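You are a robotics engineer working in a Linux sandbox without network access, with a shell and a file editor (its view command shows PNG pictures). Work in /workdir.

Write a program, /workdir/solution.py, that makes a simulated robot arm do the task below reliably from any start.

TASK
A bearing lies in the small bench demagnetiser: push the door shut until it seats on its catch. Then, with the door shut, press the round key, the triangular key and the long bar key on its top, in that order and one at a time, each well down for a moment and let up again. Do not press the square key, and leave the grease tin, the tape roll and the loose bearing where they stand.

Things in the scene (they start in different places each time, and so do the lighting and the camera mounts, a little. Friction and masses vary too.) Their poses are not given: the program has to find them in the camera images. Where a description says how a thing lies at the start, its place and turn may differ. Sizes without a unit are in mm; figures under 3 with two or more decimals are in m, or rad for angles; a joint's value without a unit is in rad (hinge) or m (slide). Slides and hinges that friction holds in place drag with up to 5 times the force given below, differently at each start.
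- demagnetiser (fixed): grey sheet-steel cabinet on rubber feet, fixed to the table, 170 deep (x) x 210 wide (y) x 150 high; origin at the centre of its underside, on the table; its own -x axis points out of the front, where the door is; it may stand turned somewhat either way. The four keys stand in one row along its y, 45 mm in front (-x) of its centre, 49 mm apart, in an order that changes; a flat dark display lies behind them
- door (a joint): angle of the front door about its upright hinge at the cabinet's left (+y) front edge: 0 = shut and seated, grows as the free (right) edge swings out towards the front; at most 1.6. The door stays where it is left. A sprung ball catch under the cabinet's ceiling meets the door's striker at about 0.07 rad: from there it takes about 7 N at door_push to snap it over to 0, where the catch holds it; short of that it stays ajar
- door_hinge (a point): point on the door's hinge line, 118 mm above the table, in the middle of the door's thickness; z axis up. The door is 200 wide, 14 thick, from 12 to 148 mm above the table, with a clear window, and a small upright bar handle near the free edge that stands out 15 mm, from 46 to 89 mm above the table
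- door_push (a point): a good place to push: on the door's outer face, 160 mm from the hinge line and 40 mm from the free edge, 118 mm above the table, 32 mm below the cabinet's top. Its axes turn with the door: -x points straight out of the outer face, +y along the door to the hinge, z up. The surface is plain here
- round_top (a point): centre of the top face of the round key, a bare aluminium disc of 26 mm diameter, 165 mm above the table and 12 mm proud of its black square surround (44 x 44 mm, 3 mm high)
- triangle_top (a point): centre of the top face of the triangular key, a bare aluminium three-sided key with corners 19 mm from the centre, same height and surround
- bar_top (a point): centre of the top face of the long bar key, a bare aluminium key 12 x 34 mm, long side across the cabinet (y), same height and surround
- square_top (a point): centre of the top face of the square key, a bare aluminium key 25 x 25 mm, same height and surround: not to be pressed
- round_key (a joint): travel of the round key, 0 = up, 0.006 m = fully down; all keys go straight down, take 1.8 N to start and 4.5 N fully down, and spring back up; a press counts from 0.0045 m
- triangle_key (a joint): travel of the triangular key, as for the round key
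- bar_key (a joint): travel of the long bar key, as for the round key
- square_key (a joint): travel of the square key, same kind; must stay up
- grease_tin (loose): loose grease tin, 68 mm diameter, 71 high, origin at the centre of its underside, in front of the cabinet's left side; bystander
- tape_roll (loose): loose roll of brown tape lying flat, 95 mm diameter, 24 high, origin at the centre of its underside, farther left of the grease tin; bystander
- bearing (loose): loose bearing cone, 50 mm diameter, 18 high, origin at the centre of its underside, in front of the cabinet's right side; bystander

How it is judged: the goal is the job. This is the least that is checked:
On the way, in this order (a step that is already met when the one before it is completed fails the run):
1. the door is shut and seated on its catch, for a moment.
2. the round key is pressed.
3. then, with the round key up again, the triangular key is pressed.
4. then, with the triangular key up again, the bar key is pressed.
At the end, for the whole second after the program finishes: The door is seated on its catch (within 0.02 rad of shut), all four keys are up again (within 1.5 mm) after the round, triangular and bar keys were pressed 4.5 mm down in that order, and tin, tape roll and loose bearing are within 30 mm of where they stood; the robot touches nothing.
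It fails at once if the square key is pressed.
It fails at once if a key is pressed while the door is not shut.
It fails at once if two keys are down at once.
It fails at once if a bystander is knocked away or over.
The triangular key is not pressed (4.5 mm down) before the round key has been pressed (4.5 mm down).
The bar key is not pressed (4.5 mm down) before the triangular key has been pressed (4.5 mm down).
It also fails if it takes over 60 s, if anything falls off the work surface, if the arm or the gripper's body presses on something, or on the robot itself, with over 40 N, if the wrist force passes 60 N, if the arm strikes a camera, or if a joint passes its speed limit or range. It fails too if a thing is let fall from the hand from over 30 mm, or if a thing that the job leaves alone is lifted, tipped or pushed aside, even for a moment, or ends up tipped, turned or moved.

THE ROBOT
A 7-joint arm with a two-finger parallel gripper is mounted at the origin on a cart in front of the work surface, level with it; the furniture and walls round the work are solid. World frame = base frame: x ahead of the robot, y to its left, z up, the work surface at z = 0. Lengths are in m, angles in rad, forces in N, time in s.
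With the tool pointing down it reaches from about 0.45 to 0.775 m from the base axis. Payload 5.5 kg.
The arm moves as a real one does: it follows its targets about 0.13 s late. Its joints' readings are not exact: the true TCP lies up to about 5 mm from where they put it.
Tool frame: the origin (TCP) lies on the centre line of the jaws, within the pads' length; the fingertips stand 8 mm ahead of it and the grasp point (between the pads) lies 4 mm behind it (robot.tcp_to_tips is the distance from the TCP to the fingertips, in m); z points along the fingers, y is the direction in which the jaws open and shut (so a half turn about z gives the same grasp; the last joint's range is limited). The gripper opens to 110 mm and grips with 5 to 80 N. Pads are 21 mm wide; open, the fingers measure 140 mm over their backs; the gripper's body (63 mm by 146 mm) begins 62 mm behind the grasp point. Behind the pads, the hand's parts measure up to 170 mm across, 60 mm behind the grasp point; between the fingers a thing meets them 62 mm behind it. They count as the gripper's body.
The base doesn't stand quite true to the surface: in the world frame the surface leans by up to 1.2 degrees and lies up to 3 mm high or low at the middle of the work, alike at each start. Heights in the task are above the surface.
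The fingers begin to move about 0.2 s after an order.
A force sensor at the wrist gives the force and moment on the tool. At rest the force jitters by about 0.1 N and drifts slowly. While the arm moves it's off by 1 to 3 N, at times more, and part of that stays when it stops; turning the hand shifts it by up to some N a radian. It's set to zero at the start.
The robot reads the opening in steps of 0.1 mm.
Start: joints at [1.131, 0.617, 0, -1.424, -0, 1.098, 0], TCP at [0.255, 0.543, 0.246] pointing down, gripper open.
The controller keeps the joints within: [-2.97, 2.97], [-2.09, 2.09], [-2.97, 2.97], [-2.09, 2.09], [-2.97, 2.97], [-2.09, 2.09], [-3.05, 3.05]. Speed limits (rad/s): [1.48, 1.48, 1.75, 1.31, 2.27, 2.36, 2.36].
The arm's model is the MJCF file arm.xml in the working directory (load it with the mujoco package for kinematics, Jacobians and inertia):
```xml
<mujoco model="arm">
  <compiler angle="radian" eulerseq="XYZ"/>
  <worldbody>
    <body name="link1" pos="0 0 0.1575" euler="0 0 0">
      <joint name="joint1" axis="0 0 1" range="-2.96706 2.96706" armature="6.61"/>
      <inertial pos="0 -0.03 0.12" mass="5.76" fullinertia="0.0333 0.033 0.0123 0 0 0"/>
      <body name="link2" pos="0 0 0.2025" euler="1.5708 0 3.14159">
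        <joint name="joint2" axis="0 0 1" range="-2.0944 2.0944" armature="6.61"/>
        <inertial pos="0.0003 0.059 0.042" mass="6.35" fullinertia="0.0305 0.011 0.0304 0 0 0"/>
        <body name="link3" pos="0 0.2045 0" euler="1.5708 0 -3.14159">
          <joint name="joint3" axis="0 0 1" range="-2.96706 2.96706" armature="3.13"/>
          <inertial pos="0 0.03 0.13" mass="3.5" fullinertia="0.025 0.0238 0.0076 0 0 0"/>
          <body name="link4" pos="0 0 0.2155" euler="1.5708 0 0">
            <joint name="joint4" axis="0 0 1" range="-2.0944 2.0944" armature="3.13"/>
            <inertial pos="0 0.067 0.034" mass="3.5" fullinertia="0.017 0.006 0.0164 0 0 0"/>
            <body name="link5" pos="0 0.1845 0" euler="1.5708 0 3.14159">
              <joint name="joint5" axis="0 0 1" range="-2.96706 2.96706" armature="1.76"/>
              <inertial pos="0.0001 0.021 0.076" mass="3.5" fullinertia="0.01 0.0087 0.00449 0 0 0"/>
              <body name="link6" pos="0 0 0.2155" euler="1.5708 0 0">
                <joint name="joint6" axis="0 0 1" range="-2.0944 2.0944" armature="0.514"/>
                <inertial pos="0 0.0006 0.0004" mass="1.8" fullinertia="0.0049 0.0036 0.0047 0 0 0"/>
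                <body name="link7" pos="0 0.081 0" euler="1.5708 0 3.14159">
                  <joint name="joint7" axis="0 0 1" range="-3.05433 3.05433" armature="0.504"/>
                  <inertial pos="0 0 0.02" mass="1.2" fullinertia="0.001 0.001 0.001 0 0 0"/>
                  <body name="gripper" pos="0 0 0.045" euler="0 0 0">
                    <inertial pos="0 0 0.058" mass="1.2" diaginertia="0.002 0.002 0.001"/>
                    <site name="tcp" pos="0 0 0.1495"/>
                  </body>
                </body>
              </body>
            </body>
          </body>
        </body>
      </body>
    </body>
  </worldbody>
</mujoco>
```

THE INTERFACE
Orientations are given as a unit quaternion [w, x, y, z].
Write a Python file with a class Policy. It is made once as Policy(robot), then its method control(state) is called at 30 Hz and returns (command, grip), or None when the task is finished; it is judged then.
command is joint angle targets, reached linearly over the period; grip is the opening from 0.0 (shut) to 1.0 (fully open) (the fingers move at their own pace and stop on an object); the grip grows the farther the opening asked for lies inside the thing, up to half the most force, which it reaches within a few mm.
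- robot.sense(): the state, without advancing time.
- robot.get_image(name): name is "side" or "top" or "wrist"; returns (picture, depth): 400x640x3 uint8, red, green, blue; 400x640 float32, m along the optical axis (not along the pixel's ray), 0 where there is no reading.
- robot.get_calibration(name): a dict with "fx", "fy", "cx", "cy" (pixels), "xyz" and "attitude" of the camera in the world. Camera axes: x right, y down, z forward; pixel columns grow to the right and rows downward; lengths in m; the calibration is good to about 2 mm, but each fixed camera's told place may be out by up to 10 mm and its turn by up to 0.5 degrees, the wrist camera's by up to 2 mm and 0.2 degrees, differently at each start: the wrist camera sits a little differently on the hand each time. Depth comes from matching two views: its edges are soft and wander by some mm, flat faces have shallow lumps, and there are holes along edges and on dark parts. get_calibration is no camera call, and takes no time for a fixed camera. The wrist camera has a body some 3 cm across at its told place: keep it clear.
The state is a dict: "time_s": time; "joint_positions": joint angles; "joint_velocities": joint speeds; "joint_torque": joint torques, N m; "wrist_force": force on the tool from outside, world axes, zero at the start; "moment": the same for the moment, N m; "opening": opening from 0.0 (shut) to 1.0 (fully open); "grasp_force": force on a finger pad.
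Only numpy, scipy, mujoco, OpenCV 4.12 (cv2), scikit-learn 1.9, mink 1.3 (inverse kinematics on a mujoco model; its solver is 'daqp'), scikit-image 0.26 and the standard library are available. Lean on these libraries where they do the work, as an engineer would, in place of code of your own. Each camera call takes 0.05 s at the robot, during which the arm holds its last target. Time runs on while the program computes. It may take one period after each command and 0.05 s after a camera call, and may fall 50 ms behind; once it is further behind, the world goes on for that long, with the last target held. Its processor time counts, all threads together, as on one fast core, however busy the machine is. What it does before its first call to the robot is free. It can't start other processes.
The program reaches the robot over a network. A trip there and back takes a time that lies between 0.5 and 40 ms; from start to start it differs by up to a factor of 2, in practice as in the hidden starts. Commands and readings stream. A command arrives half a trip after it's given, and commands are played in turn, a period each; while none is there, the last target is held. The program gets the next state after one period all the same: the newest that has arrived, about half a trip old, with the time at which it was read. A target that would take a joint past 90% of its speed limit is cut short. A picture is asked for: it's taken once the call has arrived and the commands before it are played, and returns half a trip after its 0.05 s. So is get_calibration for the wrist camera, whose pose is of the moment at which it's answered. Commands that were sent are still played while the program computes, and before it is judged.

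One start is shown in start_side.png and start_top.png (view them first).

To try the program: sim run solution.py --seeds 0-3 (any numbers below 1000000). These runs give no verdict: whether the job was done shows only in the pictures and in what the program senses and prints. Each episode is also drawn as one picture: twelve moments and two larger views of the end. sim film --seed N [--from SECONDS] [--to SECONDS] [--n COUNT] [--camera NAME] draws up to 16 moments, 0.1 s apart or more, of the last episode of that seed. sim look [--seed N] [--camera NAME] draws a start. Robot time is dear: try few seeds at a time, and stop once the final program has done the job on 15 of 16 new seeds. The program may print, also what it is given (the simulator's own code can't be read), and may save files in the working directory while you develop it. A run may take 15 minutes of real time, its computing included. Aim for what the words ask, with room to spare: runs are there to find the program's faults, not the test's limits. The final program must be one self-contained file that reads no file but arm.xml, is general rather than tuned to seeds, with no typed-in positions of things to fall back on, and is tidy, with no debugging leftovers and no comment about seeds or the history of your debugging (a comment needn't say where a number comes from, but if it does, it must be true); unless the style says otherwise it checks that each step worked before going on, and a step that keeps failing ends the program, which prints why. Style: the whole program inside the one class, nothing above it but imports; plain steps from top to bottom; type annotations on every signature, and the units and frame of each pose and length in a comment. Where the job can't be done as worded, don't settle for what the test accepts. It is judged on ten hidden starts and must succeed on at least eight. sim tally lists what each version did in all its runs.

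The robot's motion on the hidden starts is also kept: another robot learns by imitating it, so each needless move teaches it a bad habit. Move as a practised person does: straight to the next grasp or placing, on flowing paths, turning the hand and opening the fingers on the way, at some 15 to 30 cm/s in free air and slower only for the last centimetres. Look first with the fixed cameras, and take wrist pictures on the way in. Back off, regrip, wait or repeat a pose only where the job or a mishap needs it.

View /workdir/start_side.png

View /workdir/start_top.png

```bash
cd /workdir; ls -la; cat arm.xml | head -5; sim --help; sim run --help; sim look --help; sim film --help; nproc
```

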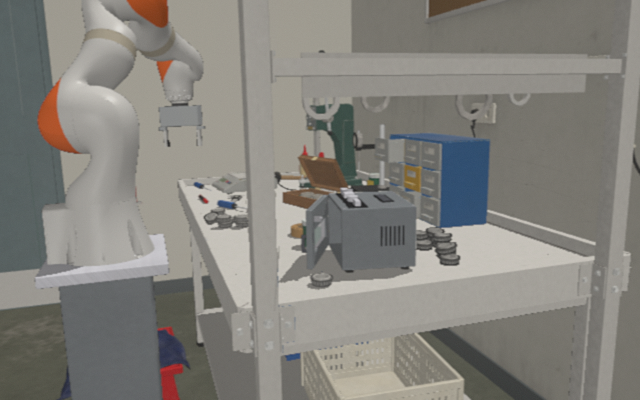

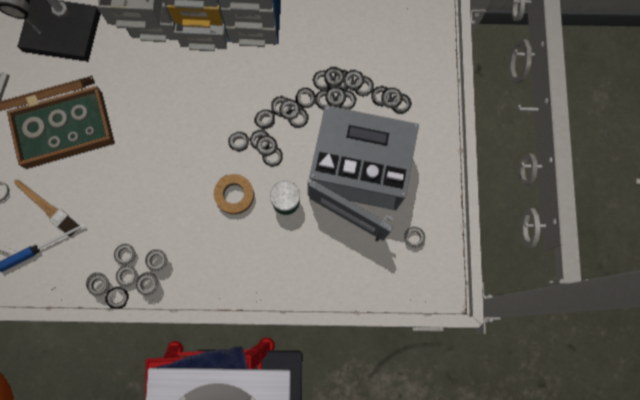

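```text
total 600
drwxr-xr-x  3 agent agent   4096 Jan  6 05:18 .
drwxr-xr-x 23 root  root    4096 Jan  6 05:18 ..
-rw-r--r--  1 agent agent   2241 Jan  1  1970 arm.xml
drwxr-xr-x  2 agent agent   4096 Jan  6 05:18 pics
-rw-r--r--  1 agent agent 319972 Jan  1  1970 start_side.png
-rw-r--r--  1 agent agent 273232 Jan  1  1970 start_top.png
<mujoco model="arm">
  <compiler angle="radian" eulerseq="XYZ"/>
  <worldbody>
    <body name="link1" pos="0 0 0.1575" euler="0 0 0">
      <joint name="joint1" axis="0 0 1" range="-2.96706 2.96706" armature="6.61"/>
usage: sim [-h] {run,look,film,tally} ...

positional arguments:
  {run,look,film,tally}

options:
  -h, --help            show this help message and exit
usage: sim run [-h] [--seeds SEEDS] [--film] program

positional arguments:
  program

options:
  -h, --help     show this help message and exit
  --seeds SEEDS
  --film
usage: sim look [-h] [--seed SEED] [--camera CAMERA]

options:
  -h, --help       show this help message and exit
  --seed SEED
  --camera CAMERA
usage: sim film [-h] [--seed SEED] [--from START] [--to STOP] [--n N]
                [--camera CAMERA]

options:
  -h, --help       show this help message and exit
  --seed SEED
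  --from START
  --to STOP
  --n N
  --camera CAMERA
4
```

```bash
cd /workdir; mkdir -p dev; cat > dev/grab.py <<'E'
import numpy as np, pickle, os
class Policy:
    def __init__(s, robot):
        d={}
        for n in ("top","side","wrist"):
            d[n]=(robot.get_image(n), robot.get_calibration(n))
            print(n,d[n][1])
        d['s']=robot.sense(); print(d['s'])
        i=0
        while os.path.exists(f'/workdir/dev/g{i}.pkl'): i+=1
        pickle.dump(d,open(f'/workdir/dev/g{i}.pkl','wb')); print(i)
    def control(s,st): return None
E
sim run dev/grab.py --seeds 0-7; ls pics dev
```

```text
seed 0: ran (1.5 s)
  peaks (forces smoothed over 0.04 s; joint_speed as a share of its limit): {'wrist_N': 0.03, 'joint_speed': 0.0}
  printed:
    top {'fx': 607.4477721706435, 'fy': 607.4477721706435, 'cx': 310.541579657309, 'cy': 202.8726159522607, 'xyz': array([ 0.25740963, -0.17093302,  1.40939706]), 'attitude': array([-0.06162184,  0.70432317, -0.70354074,  0.07184732])}
    side {'fx': 527.0462567764628, 'fy': 527.0462567764628, 'cx': 311.9920128454554, 'cy': 200.48388267563556, 'xyz': array([ 0.11554182, -1.44574136,  0.37950359]), 'attitude': array([-0.62719822,  0.76462301, -0.12136293,  0.08511809])}
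    wrist {'fx': 420.5767820061872, 'fy': 420.5767820061872, 'cx': 317.1458138601392, 'cy': 198.91639116106808, 'xyz': array([0.26627745, 0.61294012, 0.37490316]), 'attitude': array([ 0.13303951,  0.96686737, -0.21582802, -0.02976988])}
    {'time_s': 0.2, 'joint_positions': array([ 1.13100845e+00,  6.17294846e-01, -3.89646633e-07, -1.42440673e+00,
            8.84661090e-06,  1.09830095e+00,  8.86717425e-07]), 'joint_velocities': array([-0.00358597, -0.00142917, -0.00018127, -0.00154222,  0.0003735 ,
           -0.00058012,  0.00102753]), 'joint_torque': array([ 3.35050535e-01, -5.99169735e+01, -3.63673408e-01,  2.48038572e+01,
           -6.16798448e-01, -3.63283563e-02,  2.24374971e-03]), 'wrist_force': array([-0.09203361, -0.00303207, -0.09631582]), 'moment': array([ 0.00301895, -0.00324054,  0.00059016]), 'grasp_force': 0.0, 'opening': 1.0005067873303166}
    0
seed 1: ran (1.47 s)
  peaks (forces smoothed over 0.04 s; joint_speed as a share of its limit): {'wrist_N': 0.03, 'joint_speed': 0.0}
  printed:
    top {'fx': 607.4477721706435, 'fy': 607.4477721706435, 'cx': 310.541579657309, 'cy': 202.8726159522607, 'xyz': array([ 0.25223949, -0.18020832,  1.40185171]), 'attitude': array([ 0.05301084, -0.6983773 ,  0.71092985, -0.06354324])}
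    side {'fx': 527.0462567764628, 'fy': 527.0462567764628, 'cx': 311.9920128454554, 'cy': 200.48388267563556, 'xyz': array([ 0.1332334 , -1.44087107,  0.40312979]), 'attitude': array([-0.61327729,  0.77686677, -0.11455244,  0.08512771])}
    wrist {'fx': 420.5767820061872, 'fy': 420.5767820061872, 'cx': 317.1458138601392, 'cy': 198.91639116106808, 'xyz': array([0.26627701, 0.61294038, 0.37490354]), 'attitude': array([ 0.13303955,  0.96686738, -0.21582793, -0.02976987])}
    {'time_s': 0.175, 'joint_positions': array([ 1.13099982e+00,  6.17292659e-01,  1.50524535e-06, -1.42439803e+00,
           -9.62168949e-06,  1.09829707e+00, -3.82765114e-06]), 'joint_velocities': array([-4.52487190e-05, -6.16991781e-05, -7.38007327e-04,  2.83221870e-04,
           -1.67821269e-04, -8.60043788e-04, -4.84007051e-04]), 'joint_torque': array([ 3.32543592e-01, -5.99248804e+01, -3.51529690e-01,  2.47890704e+01,
           -6.10297686e-01, -3.24490943e-02,  5.93139650e-03]), 'wrist_force': array([ 0.01582854, -0.01477628, -0.04923985]), 'moment': array([ 0.00314147,  0.0014519 , -0.00682722]), 'grasp_force': 0.0, 'opening': 1.0005067873303166}
    1
seed 2: ran (1.48 s)
  peaks (forces smoothed over 0.04 s; joint_speed as a share of its limit): {'wrist_N': 0.03, 'joint_speed': 0.0}
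  printed:
    top {'fx': 607.4477721706435, 'fy': 607.4477721706435, 'cx': 310.541579657309, 'cy': 202.8726159522607, 'xyz': array([ 0.24201472, -0.18923007,  1.43530358]), 'attitude': array([ 0.06370879, -0.69364078,  0.71427927, -0.06788803])}
    side {'fx': 527.0462567764628, 'fy': 527.0462567764628, 'cx': 311.9920128454554, 'cy': 200.48388267563556, 'xyz': array([ 0.13941949, -1.44351168,  0.39895749]), 'attitude': array([-0.62771124,  0.7654235 , -0.11349825,  0.0849918 ])}
    wrist {'fx': 420.5767820061872, 'fy': 420.5767820061872, 'cx': 317.1458138601392, 'cy': 198.91639116106808, 'xyz': array([0.26627785, 0.61293899, 0.37490499]), 'attitude': array([ 0.13303945,  0.96686739, -0.21582794, -0.02977   ])}
    {'time_s': 0.1833, 'joint_positions': array([ 1.13099965e+00,  6.17294164e-01, -4.51256206e-06, -1.42440448e+00,
           -8.34856340e-06,  1.09830299e+00, -8.58452551e-06]), 'joint_velocities': array([-0.00185744,  0.00106068,  0.00143777,  0.00323831,  0.00104675,
           -0.00259558,  0.00185071]), 'joint_torque': array([ 3.31220715e-01, -5.98898291e+01, -3.55339006e-01,  2.47961493e+01,
           -6.23628186e-01, -4.02999274e-02,  1.97236968e-03]), 'wrist_force': array([-0.0418225 , -0.05975286,  0.06605091]), 'moment': array([ 0.00550591,  0.01175603, -0.00079051]), 'grasp_force': 0.0, 'opening': 1.0005067873303166}
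    3
seed 3: ran (1.49 s)
  peaks (forces smoothed over 0.04 s; joint_speed as a share of its limit): {'wrist_N': 0.03, 'joint_speed': 0.0}
  printed:
    top {'fx': 607.4477721706435, 'fy': 607.4477721706435, 'cx': 310.541579657309, 'cy': 202.8726159522607, 'xyz': array([ 0.25680017, -0.18948093,  1.42938076]), 'attitude': array([ 0.05690377, -0.70048235,  0.70846562, -0.06452057])}
    side {'fx': 527.0462567764628, 'fy': 527.0462567764628, 'cx': 311.9920128454554, 'cy': 200.48388267563556, 'xyz': array([ 0.11506485, -1.44421472,  0.39635874]), 'attitude': array([-0.61468238,  0.77511368, -0.10279422,  0.10391204])}
    wrist {'fx': 420.5767820061872, 'fy': 420.5767820061872, 'cx': 317.1458138601392, 'cy': 198.91639116106808, 'xyz': array([0.26627763, 0.61293982, 0.37490325]), 'attitude': array([ 0.13303945,  0.96686739, -0.21582794, -0.02977   ])}
    {'time_s': 0.1917, 'joint_positions': array([ 1.13100545e+00,  6.17301157e-01,  6.89179184e-06, -1.42440364e+00,
           -8.60283970e-06,  1.09830578e+00, -5.63778049e-06]), 'joint_velocities': array([ 0.00026183,  0.00095019,  0.00054324, -0.00132396,  0.00045205,
           -0.00297256, -0.00092396]), 'joint_torque': array([ 3.25797389e-01, -5.99147475e+01, -3.61835433e-01,  2.47870060e+01,
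           -6.32319472e-01, -3.46220368e-02, -1.44943048e-02]), 'wrist_force': array([ 0.10958324,  0.01970341, -0.00380027]), 'moment': array([ 0.00199776,  0.00970423, -0.00087635]), 'grasp_force': 0.0, 'opening': 1.0005067873303166}
    2
seed 4: ran (1.48 s)
  peaks (forces smoothed over 0.04 s; joint_speed as a share of its limit): {'wrist_N': 0.03, 'joint_speed': 0.0}
  printed:
    top {'fx': 607.4477721706435, 'fy': 607.4477721706435, 'cx': 310.541579657309, 'cy': 202.8726159522607, 'xyz': array([ 0.25525035, -0.18264627,  1.39673143]), 'attitude': array([ 0.06105975, -0.69189754,  0.71560256, -0.07390851])}
    side {'fx': 527.0462567764628, 'fy': 527.0462567764628, 'cx': 311.9920128454554, 'cy': 200.48388267563556, 'xyz': array([ 0.12206564, -1.4409695 ,  0.4038037 ]), 'attitude': array([-0.62055549,  0.7701789 , -0.10713557,  0.10127839])}
    wrist {'fx': 420.5767820061872, 'fy': 420.5767820061872, 'cx': 317.1458138601392, 'cy': 198.91639116106808, 'xyz': array([0.2662764 , 0.61294099, 0.37490345]), 'attitude': array([ 0.13303945,  0.96686739, -0.21582794, -0.02977   ])}
    {'time_s': 0.1833, 'joint_positions': array([ 1.13100276e+00,  6.17303987e-01, -1.06211227e-05, -1.42439510e+00,
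            6.27362683e-06,  1.09829422e+00, -4.70246858e-06]), 'joint_velocities': array([ 0.00248353, -0.00157065, -0.00140512, -0.0003072 ,  0.00028632,
            0.00063893,  0.00024698]), 'joint_torque': array([ 3.35880160e-01, -5.99323200e+01, -3.43021282e-01,  2.48018652e+01,
           -6.14121234e-01, -3.62830980e-02,  5.48226566e-03]), 'wrist_force': array([0.06125214, 0.00203639, 0.05762857]), 'moment': array([ 0.00803493,  0.00057944, -0.00073609]), 'grasp_force': 0.0, 'opening': 1.0005067873303166}
    5
seed 5: ran (1.48 s)
  peaks (forces smoothed over 0.04 s; joint_speed as a share of its limit): {'wrist_N': 0.03, 'joint_speed': 0.0}
  printed:
    top {'fx': 607.4477721706435, 'fy': 607.4477721706435, 'cx': 310.541579657309, 'cy': 202.8726159522607, 'xyz': array([ 0.23092308, -0.18279827,  1.42791683]), 'attitude': array([ 0.06433009, -0.6962168 ,  0.71100167, -0.07496955])}
    side {'fx': 527.0462567764628, 'fy': 527.0462567764628, 'cx': 311.9920128454554, 'cy': 200.48388267563556, 'xyz': array([ 0.14198975, -1.45160449,  0.39136311]), 'attitude': array([-0.62646252,  0.76817072, -0.10752708,  0.07678785])}
    wrist {'fx': 420.5767820061872, 'fy': 420.5767820061872, 'cx': 317.1458138601392, 'cy': 198.91639116106808, 'xyz': array([0.26627818, 0.61293878, 0.37490464]), 'attitude': array([ 0.13303945,  0.96686739, -0.21582794, -0.02977   ])}
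    {'time_s': 0.1833, 'joint_positions': array([ 1.13099943e+00,  6.17303878e-01, -3.69179683e-06, -1.42440446e+00,
            6.51413473e-06,  1.09830116e+00, -1.31641204e-05]), 'joint_velocities': array([ 1.75907524e-03,  8.77036750e-04, -3.76380616e-04,  2.83480520e-03,
            1.44341292e-04, -1.87246328e-03,  3.63255404e-05]), 'joint_torque': array([ 3.33199269e-01, -5.99216243e+01, -3.58676285e-01,  2.48007875e+01,
           -6.22522207e-01, -4.63480940e-02, -6.40439538e-03]), 'wrist_force': array([ 0.03433423, -0.03442291,  0.01615539]), 'moment': array([ 0.0049048 , -0.00057553, -0.0044161 ]), 'grasp_force': 0.0, 'opening': 1.0005067873303166}
    6
seed 6: ran (1.49 s)
  peaks (forces smoothed over 0.04 s; joint_speed as a share of its limit): {'wrist_N': 0.03, 'joint_speed': 0.0}
  printed:
    top {'fx': 607.4477721706435, 'fy': 607.4477721706435, 'cx': 310.541579657309, 'cy': 202.8726159522607, 'xyz': array([ 0.23693401, -0.20047525,  1.43189718]), 'attitude': array([-0.0601791 ,  0.71340526, -0.69481228,  0.06831771])}
    side {'fx': 527.0462567764628, 'fy': 527.0462567764628, 'cx': 311.9920128454554, 'cy': 200.48388267563556, 'xyz': array([ 0.1167456 , -1.44670726,  0.40688777]), 'attitude': array([-0.61849065,  0.77261029, -0.10792152,  0.09431647])}
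    wrist {'fx': 420.5767820061872, 'fy': 420.5767820061872, 'cx': 317.1458138601392, 'cy': 198.91639116106808, 'xyz': array([0.2662771 , 0.61294035, 0.37490328]), 'attitude': array([ 0.13303945,  0.96686739, -0.21582794, -0.02977   ])}
    {'time_s': 0.1917, 'joint_positions': array([ 1.13100165e+00,  6.17296899e-01, -1.69660885e-05, -1.42440229e+00,
            4.18065566e-06,  1.09829699e+00,  4.94307825e-06]), 'joint_velocities': array([-6.43881274e-04,  8.27809271e-05, -3.08816680e-03, -2.10105297e-03,
            8.82755585e-04,  1.54755640e-03, -1.69368271e-03]), 'joint_torque': array([ 3.05281512e-01, -5.99150112e+01, -3.58389982e-01,  2.48181023e+01,
           -6.12388571e-01, -2.04915020e-02, -1.02329591e-02]), 'wrist_force': array([ 0.01710377,  0.03829009, -0.00908986]), 'moment': array([0.00421335, 0.00200769, 0.00270109]), 'grasp_force': 0.0, 'opening': 1.0005067873303166}
    4
seed 7: ran (1.49 s)
  peaks (forces smoothed over 0.04 s; joint_speed as a share of its limit): {'wrist_N': 0.03, 'joint_speed': 0.0}
  printed:
    top {'fx': 607.4477721706435, 'fy': 607.4477721706435, 'cx': 310.541579657309, 'cy': 202.8726159522607, 'xyz': array([ 0.25255406, -0.17342514,  1.39952395]), 'attitude': array([ 0.04877263, -0.70051346,  0.70791941, -0.0758434 ])}
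    side {'fx': 527.0462567764628, 'fy': 527.0462567764628, 'cx': 311.9920128454554, 'cy': 200.48388267563556, 'xyz': array([ 0.11636271, -1.46256878,  0.37641079]), 'attitude': array([-0.62885657,  0.76501327, -0.09903638,  0.09739562])}
    wrist {'fx': 420.5767820061872, 'fy': 420.5767820061872, 'cx': 317.1458138601392, 'cy': 198.91639116106808, 'xyz': array([0.26627623, 0.61294139, 0.37490306]), 'attitude': array([ 0.13303951,  0.96686737, -0.21582802, -0.02976988])}
    {'time_s': 0.1917, 'joint_positions': array([ 1.13099933e+00,  6.17304999e-01,  1.79382689e-06, -1.42440625e+00,
           -3.09100839e-06,  1.09829792e+00,  4.00165395e-06]), 'joint_velocities': array([ 0.0008072 ,  0.0007392 , -0.00020061,  0.00032976,  0.00018957,
           -0.00106631,  0.00052255]), 'joint_torque': array([ 3.30013399e-01, -5.99121080e+01, -3.62496407e-01,  2.48066104e+01,
           -6.30790473e-01, -3.21025792e-02,  6.69527003e-03]), 'wrist_force': array([-0.02508864,  0.01078469, -0.02122568]), 'moment': array([ 0.00309313,  0.00105403, -0.0022921 ]), 'grasp_force': 0.0, 'opening': 1.0005067873303166}
    7
8 run
dev:
g0.pkl
g1.pkl
g2.pkl
g3.pkl
g4.pkl
g5.pkl
g6.pkl
g7.pkl
grab.py

pics:
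```

```bash
cd /workdir; cat > dev/v.py <<'E'
import pickle,numpy as np,cv2
from scipy.spatial.transform import Rotation as R
def cloud(d,c):
    v,u=np.mgrid[:400,:640]
    P=np.dstack([(u-c['cx'])/c['fx']*d,(v-c['cy'])/c['fy']*d,d])
    return P@R.from_quat(c['attitude'],scalar_first=True).as_matrix().T+c['xyz']
if __name__=='__main__':
  A=[];B=[]
  for i in range(8):
    g=pickle.load(open(f'dev/g{i}.pkl','rb'))
    (im,d),c=g['top']; P=cloud(d,c)
    z=cv2.applyColorMap(np.clip((P[...,2]+.02)/.2*255,0,255).astype('u1'),cv2.COLORMAP_TURBO); z[d==0]=0
    s=(slice(70,300),slice(210,460))
    A.append(cv2.resize(im[s][...,::-1],None,fx=2,fy=2,interpolation=cv2.INTER_CUBIC));B.append(cv2.resize(z[s],None,fx=2,fy=2,interpolation=0))
  for n,X in(('a',A),('b',B)): cv2.imwrite(f'dev/{n}.png',np.vstack([np.hstack(X[:4]),np.hstack(X[4:])]))
  cv2.imwrite('dev/w.png',g['wrist'][0][0][...,::-1])
E
python dev/v.py
```

View /workdir/dev/a.png

View /workdir/dev/b.png

View /workdir/dev/w.png

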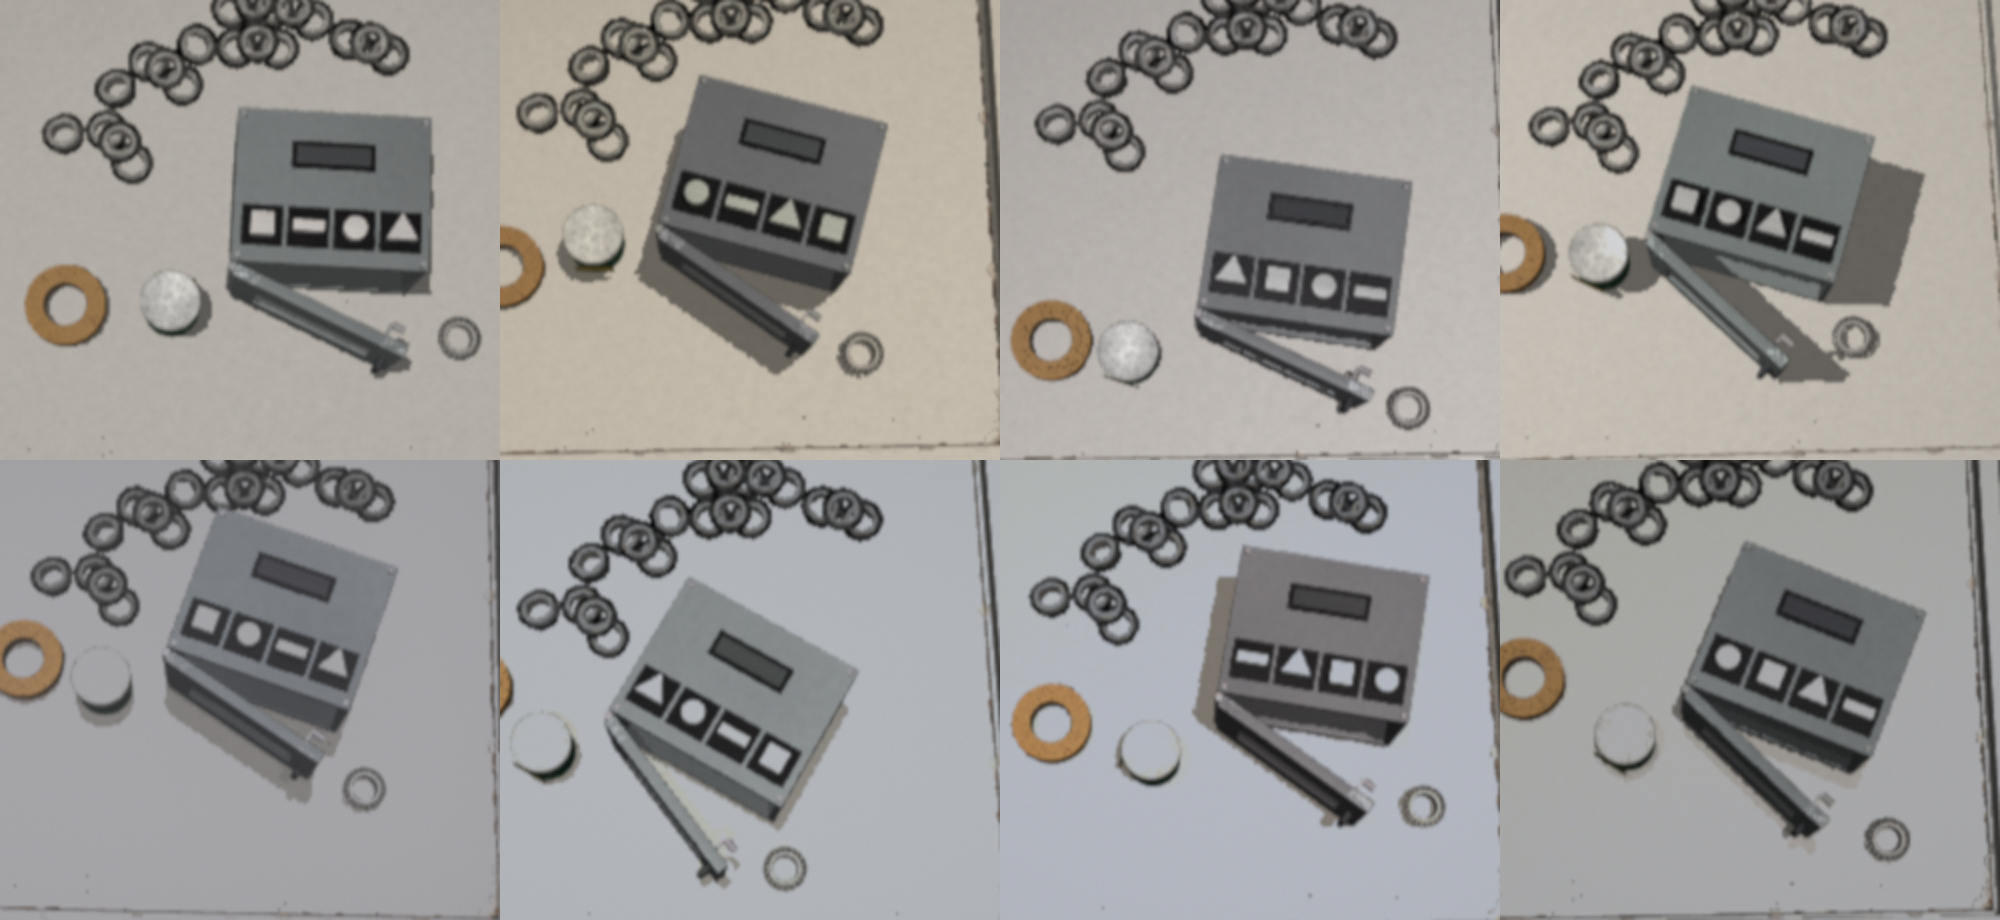

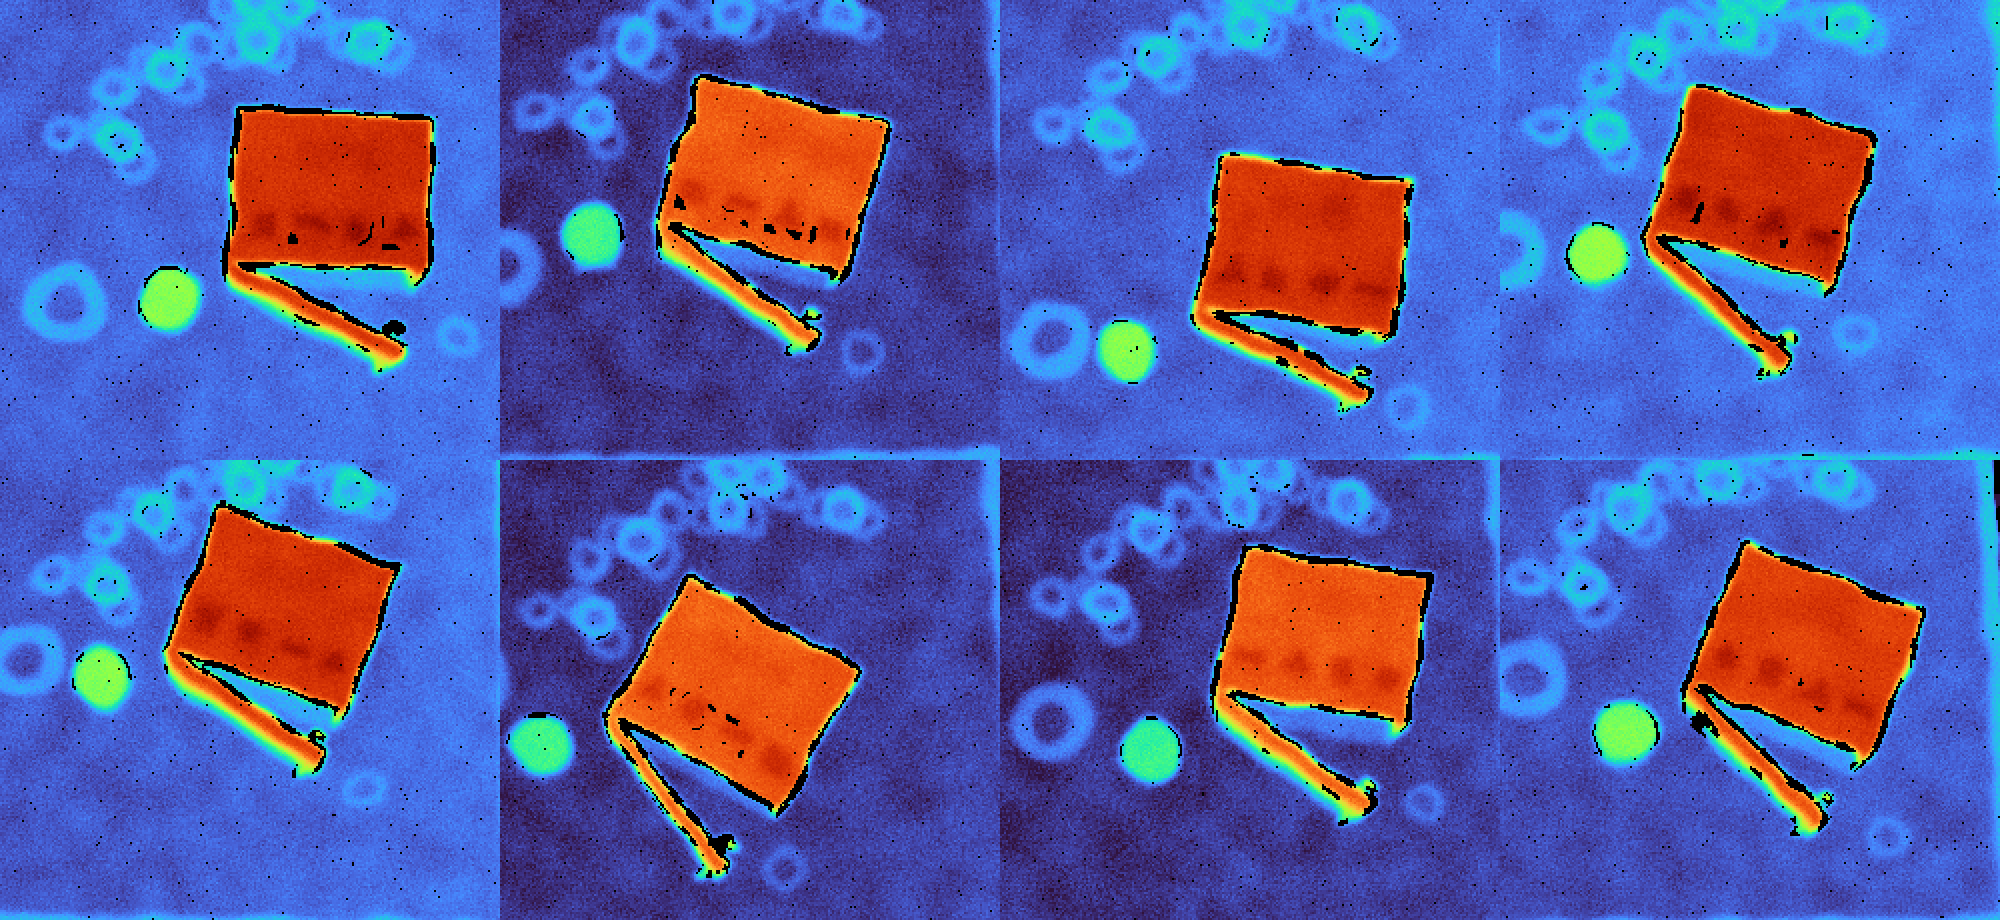

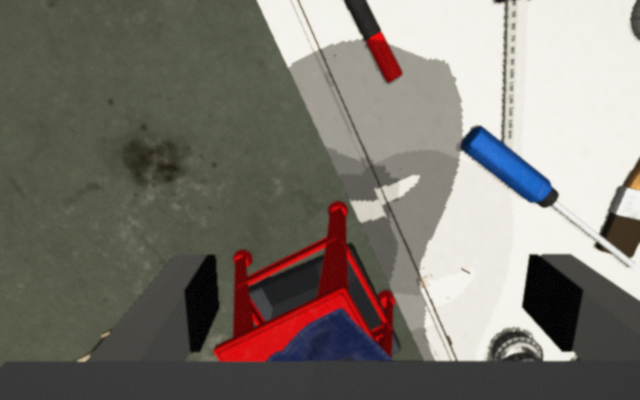

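```bash
cd /workdir; cat > dev/geo.py <<'E'
import sys; sys.path.insert(0,'dev')
from v import *
import mujoco
np.set_printoptions(precision=4,suppress=True)
m=mujoco.MjModel.from_xml_path('arm.xml');d=mujoco.MjData(m)
for i in range(8):
    g=pickle.load(open(f'dev/g{i}.pkl','rb'))
    d.qpos=g['s']['joint_positions'];mujoco.mj_forward(m,d)
    Rt=d.site_xmat[0].reshape(3,3);p=d.site_xpos[0]
    c=g['wrist'][1]
    if i==0:
        print(Rt,p,Rt.T@(c['xyz']-p)); print(Rt.T@R.from_quat(c['attitude'],scalar_first=True).as_matrix())
        (im,dd),c=g['wrist'];P=(cloud(dd,c)-p)@Rt
        print('wrist depth min',dd[dd>0].min()); 
        for uv in[(258,205),(260,180),(290,200),(300,150),(340,110),(380,320)]:print(uv,dd[uv],P[uv])
    (im,dd),c=g['top'];P=cloud(dd,c)
    k=(dd>0)&(P[...,2]>.125)&(P[...,2]<.19)
    k=cv2.morphologyEx(k.astype('u1'),cv2.MORPH_OPEN,np.ones((11,11)))
    n,l,s,_=cv2.connectedComponentsWithStats(k)
    for j in range(1,n): print(i,s[j,4],cv2.minAreaRect(P[(l==j)&(dd>0)][:,:2].astype('f4')),np.median(P[l==j][:,2]))
# height map of everything
img=np.zeros((900,900,3),'u1');Z=np.full((900,900),-9.)
for n in('top','side'):
    (im,dd),c=g[n];P=cloud(dd,c)[dd>0];P=P[P[:,2]>-.05]
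    r=((1.4-P[:,0])*500).astype(int);cc=((.9-P[:,1])*500).astype(int);k=(r>=0)&(r<900)&(cc>=0)&(cc<900)
    np.maximum.at(Z,(r[k],cc[k]),P[k,2])
img=cv2.applyColorMap(np.clip(Z/.8*255+10,0,255).astype('u1'),cv2.COLORMAP_TURBO);img[Z<-1]=255
cv2.imwrite('dev/a.png',img)
E
python dev/geo.py
```

View /workdir/dev/a.png

```text
[[-0.4258 -0.9048  0.0007]
 [-0.9048  0.4258  0.0014]
 [-0.0016  0.     -1.    ]] [0.2555 0.5429 0.2455] [-0.0682  0.02   -0.1293]
[[-0.0005  0.9624  0.2716]
 [-1.     -0.0005 -0.    ]
 [ 0.0001 -0.2716  0.9624]]
wrist depth min 0.060284622
(258, 205) 0.15116246 [-0.0067  0.0603  0.0104]
(260, 180) 0.14287165 [-0.0094  0.0666  0.0026]
(290, 200) 0.12340334 [-0.0089  0.0544 -0.0178]
(300, 150) 0.11628063 [-0.0097  0.0662 -0.025 ]
(340, 110) 0.0 [-0.0682  0.02   -0.1293]
(380, 320) 0.065896116 [-0.023   0.0196 -0.0736]
0 457 ((0.9501978754997253, 0.021714814007282257), (0.08386381715536118, 0.027594737708568573), 86.4333267211914) 0.15344072909779483
0 165 ((0.9428417682647705, -0.08910796791315079), (0.015543527901172638, 0.033762216567993164), 16.249345779418945) 0.1518801764602542
0 6387 ((0.5865700840950012, -0.3298187553882599), (0.21328501403331757, 0.17227402329444885), 87.38529205322266) 0.15703818818765014
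0 121 ((0.5081374645233154, -0.4141941964626312), (0.021850580349564552, 0.02432471327483654), 2.622732639312744) 0.1581316710948013
1 5769 ((0.5685198903083801, -0.2798389792442322), (0.20796339213848114, 0.16774436831474304), 72.03828430175781) 0.14248232106076975
2 207 ((0.940436840057373, 0.07347653061151505), (0.05728152394294739, 0.012725546956062317), 88.57964324951172) 0.1454359927514266
2 205 ((0.9430641531944275, 0.013558030128479004), (0.06270962208509445, 0.011517075821757317), 86.2586669921875) 0.14256059902875995
2 88 ((0.9367581009864807, -0.05534493178129196), (0.009983954019844532, 0.02628164365887642), 0.05374641716480255) 0.14959952379643648
2 148 ((0.9411237835884094, -0.09176464378833771), (0.01338121760636568, 0.044013381004333496), 17.197751998901367) 0.1431612419173045
2 6685 ((0.5067759156227112, -0.3187749981880188), (0.21002599596977234, 0.17103806138038635), 80.91090393066406) 0.15539368061158165
3 356 ((0.9483646750450134, 0.030432164669036865), (0.07638676464557648, 0.01596514694392681), 87.30391693115234) 0.15756049449921838
3 142 ((0.9440591931343079, -0.08109243959188461), (0.010082336142659187, 0.028951868414878845), 11.119787216186523) 0.15326766025741778
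3 6161 ((0.5813710689544678, -0.26952797174453735), (0.21099932491779327, 0.1760268211364746), 72.51435089111328) 0.15820101854198065
4 78 ((0.9395565986633301, -0.040585119277238846), (0.03033086098730564, 0.006563394330441952), 86.39440155029297) 0.139148949358325
4 72 ((0.9363236427307129, -0.07218429446220398), (0.02711600437760353, 0.0073318928480148315), 82.42859649658203) 0.14630260479643864
4 6377 ((0.6144421696662903, -0.29930028319358826), (0.20949797332286835, 0.17547836899757385), 72.2186508178711) 0.15525723854044182
5 569 ((0.9415119886398315, 0.20373325049877167), (0.09808684885501862, 0.045881327241659164), 87.53771209716797) 0.16560998514957093
5 156 ((0.9339029788970947, 0.11816910654306412), (0.037491705268621445, 0.013380608521401882), 76.3095932006836) 0.16860178321122543
5 259 ((0.9287938475608826, 0.07105524837970734), (0.0166577510535717, 0.056234944611787796), 1.7447712421417236) 0.16920851688489935
5 154 ((0.9271095395088196, -0.09315692633390427), (0.01551135815680027, 0.03226372227072716), 17.666467666625977) 0.15703428323370217
5 6275 ((0.5386451482772827, -0.24669823050498962), (0.20627689361572266, 0.1725797951221466), 58.06837463378906) 0.14215465338856625
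6 107 ((0.9423575401306152, 0.23700858652591705), (0.03740261122584343, 0.024117859080433846), 13.453364372253418) 0.16891149318582377
6 112 ((0.9479245543479919, 0.20926545560359955), (0.038726557046175, 0.02989892102777958), 11.878192901611328) 0.1631248511698452
6 116 ((0.9451526999473572, 0.17568710446357727), (0.03548566997051239, 0.03279731422662735), 6.191770076751709) 0.16486932355040462
6 340 ((0.9403055906295776, 0.05142374336719513), (0.06641969084739685, 0.016276836395263672), 88.05155944824219) 0.17514803873597884
6 293 ((0.9372819662094116, -0.09466750174760818), (0.019292335957288742, 0.05003786087036133), 16.270519256591797) 0.15933302525675996
6 5989 ((0.5930086374282837, -0.34350019693374634), (0.20831702649593353, 0.1653500646352768), 79.15516662597656) 0.1426506541028938
7 6696 ((0.564461350440979, -0.33856475353240967), (0.2084544599056244, 0.17215372622013092), 67.588134765625) 0.15110876425925945
```

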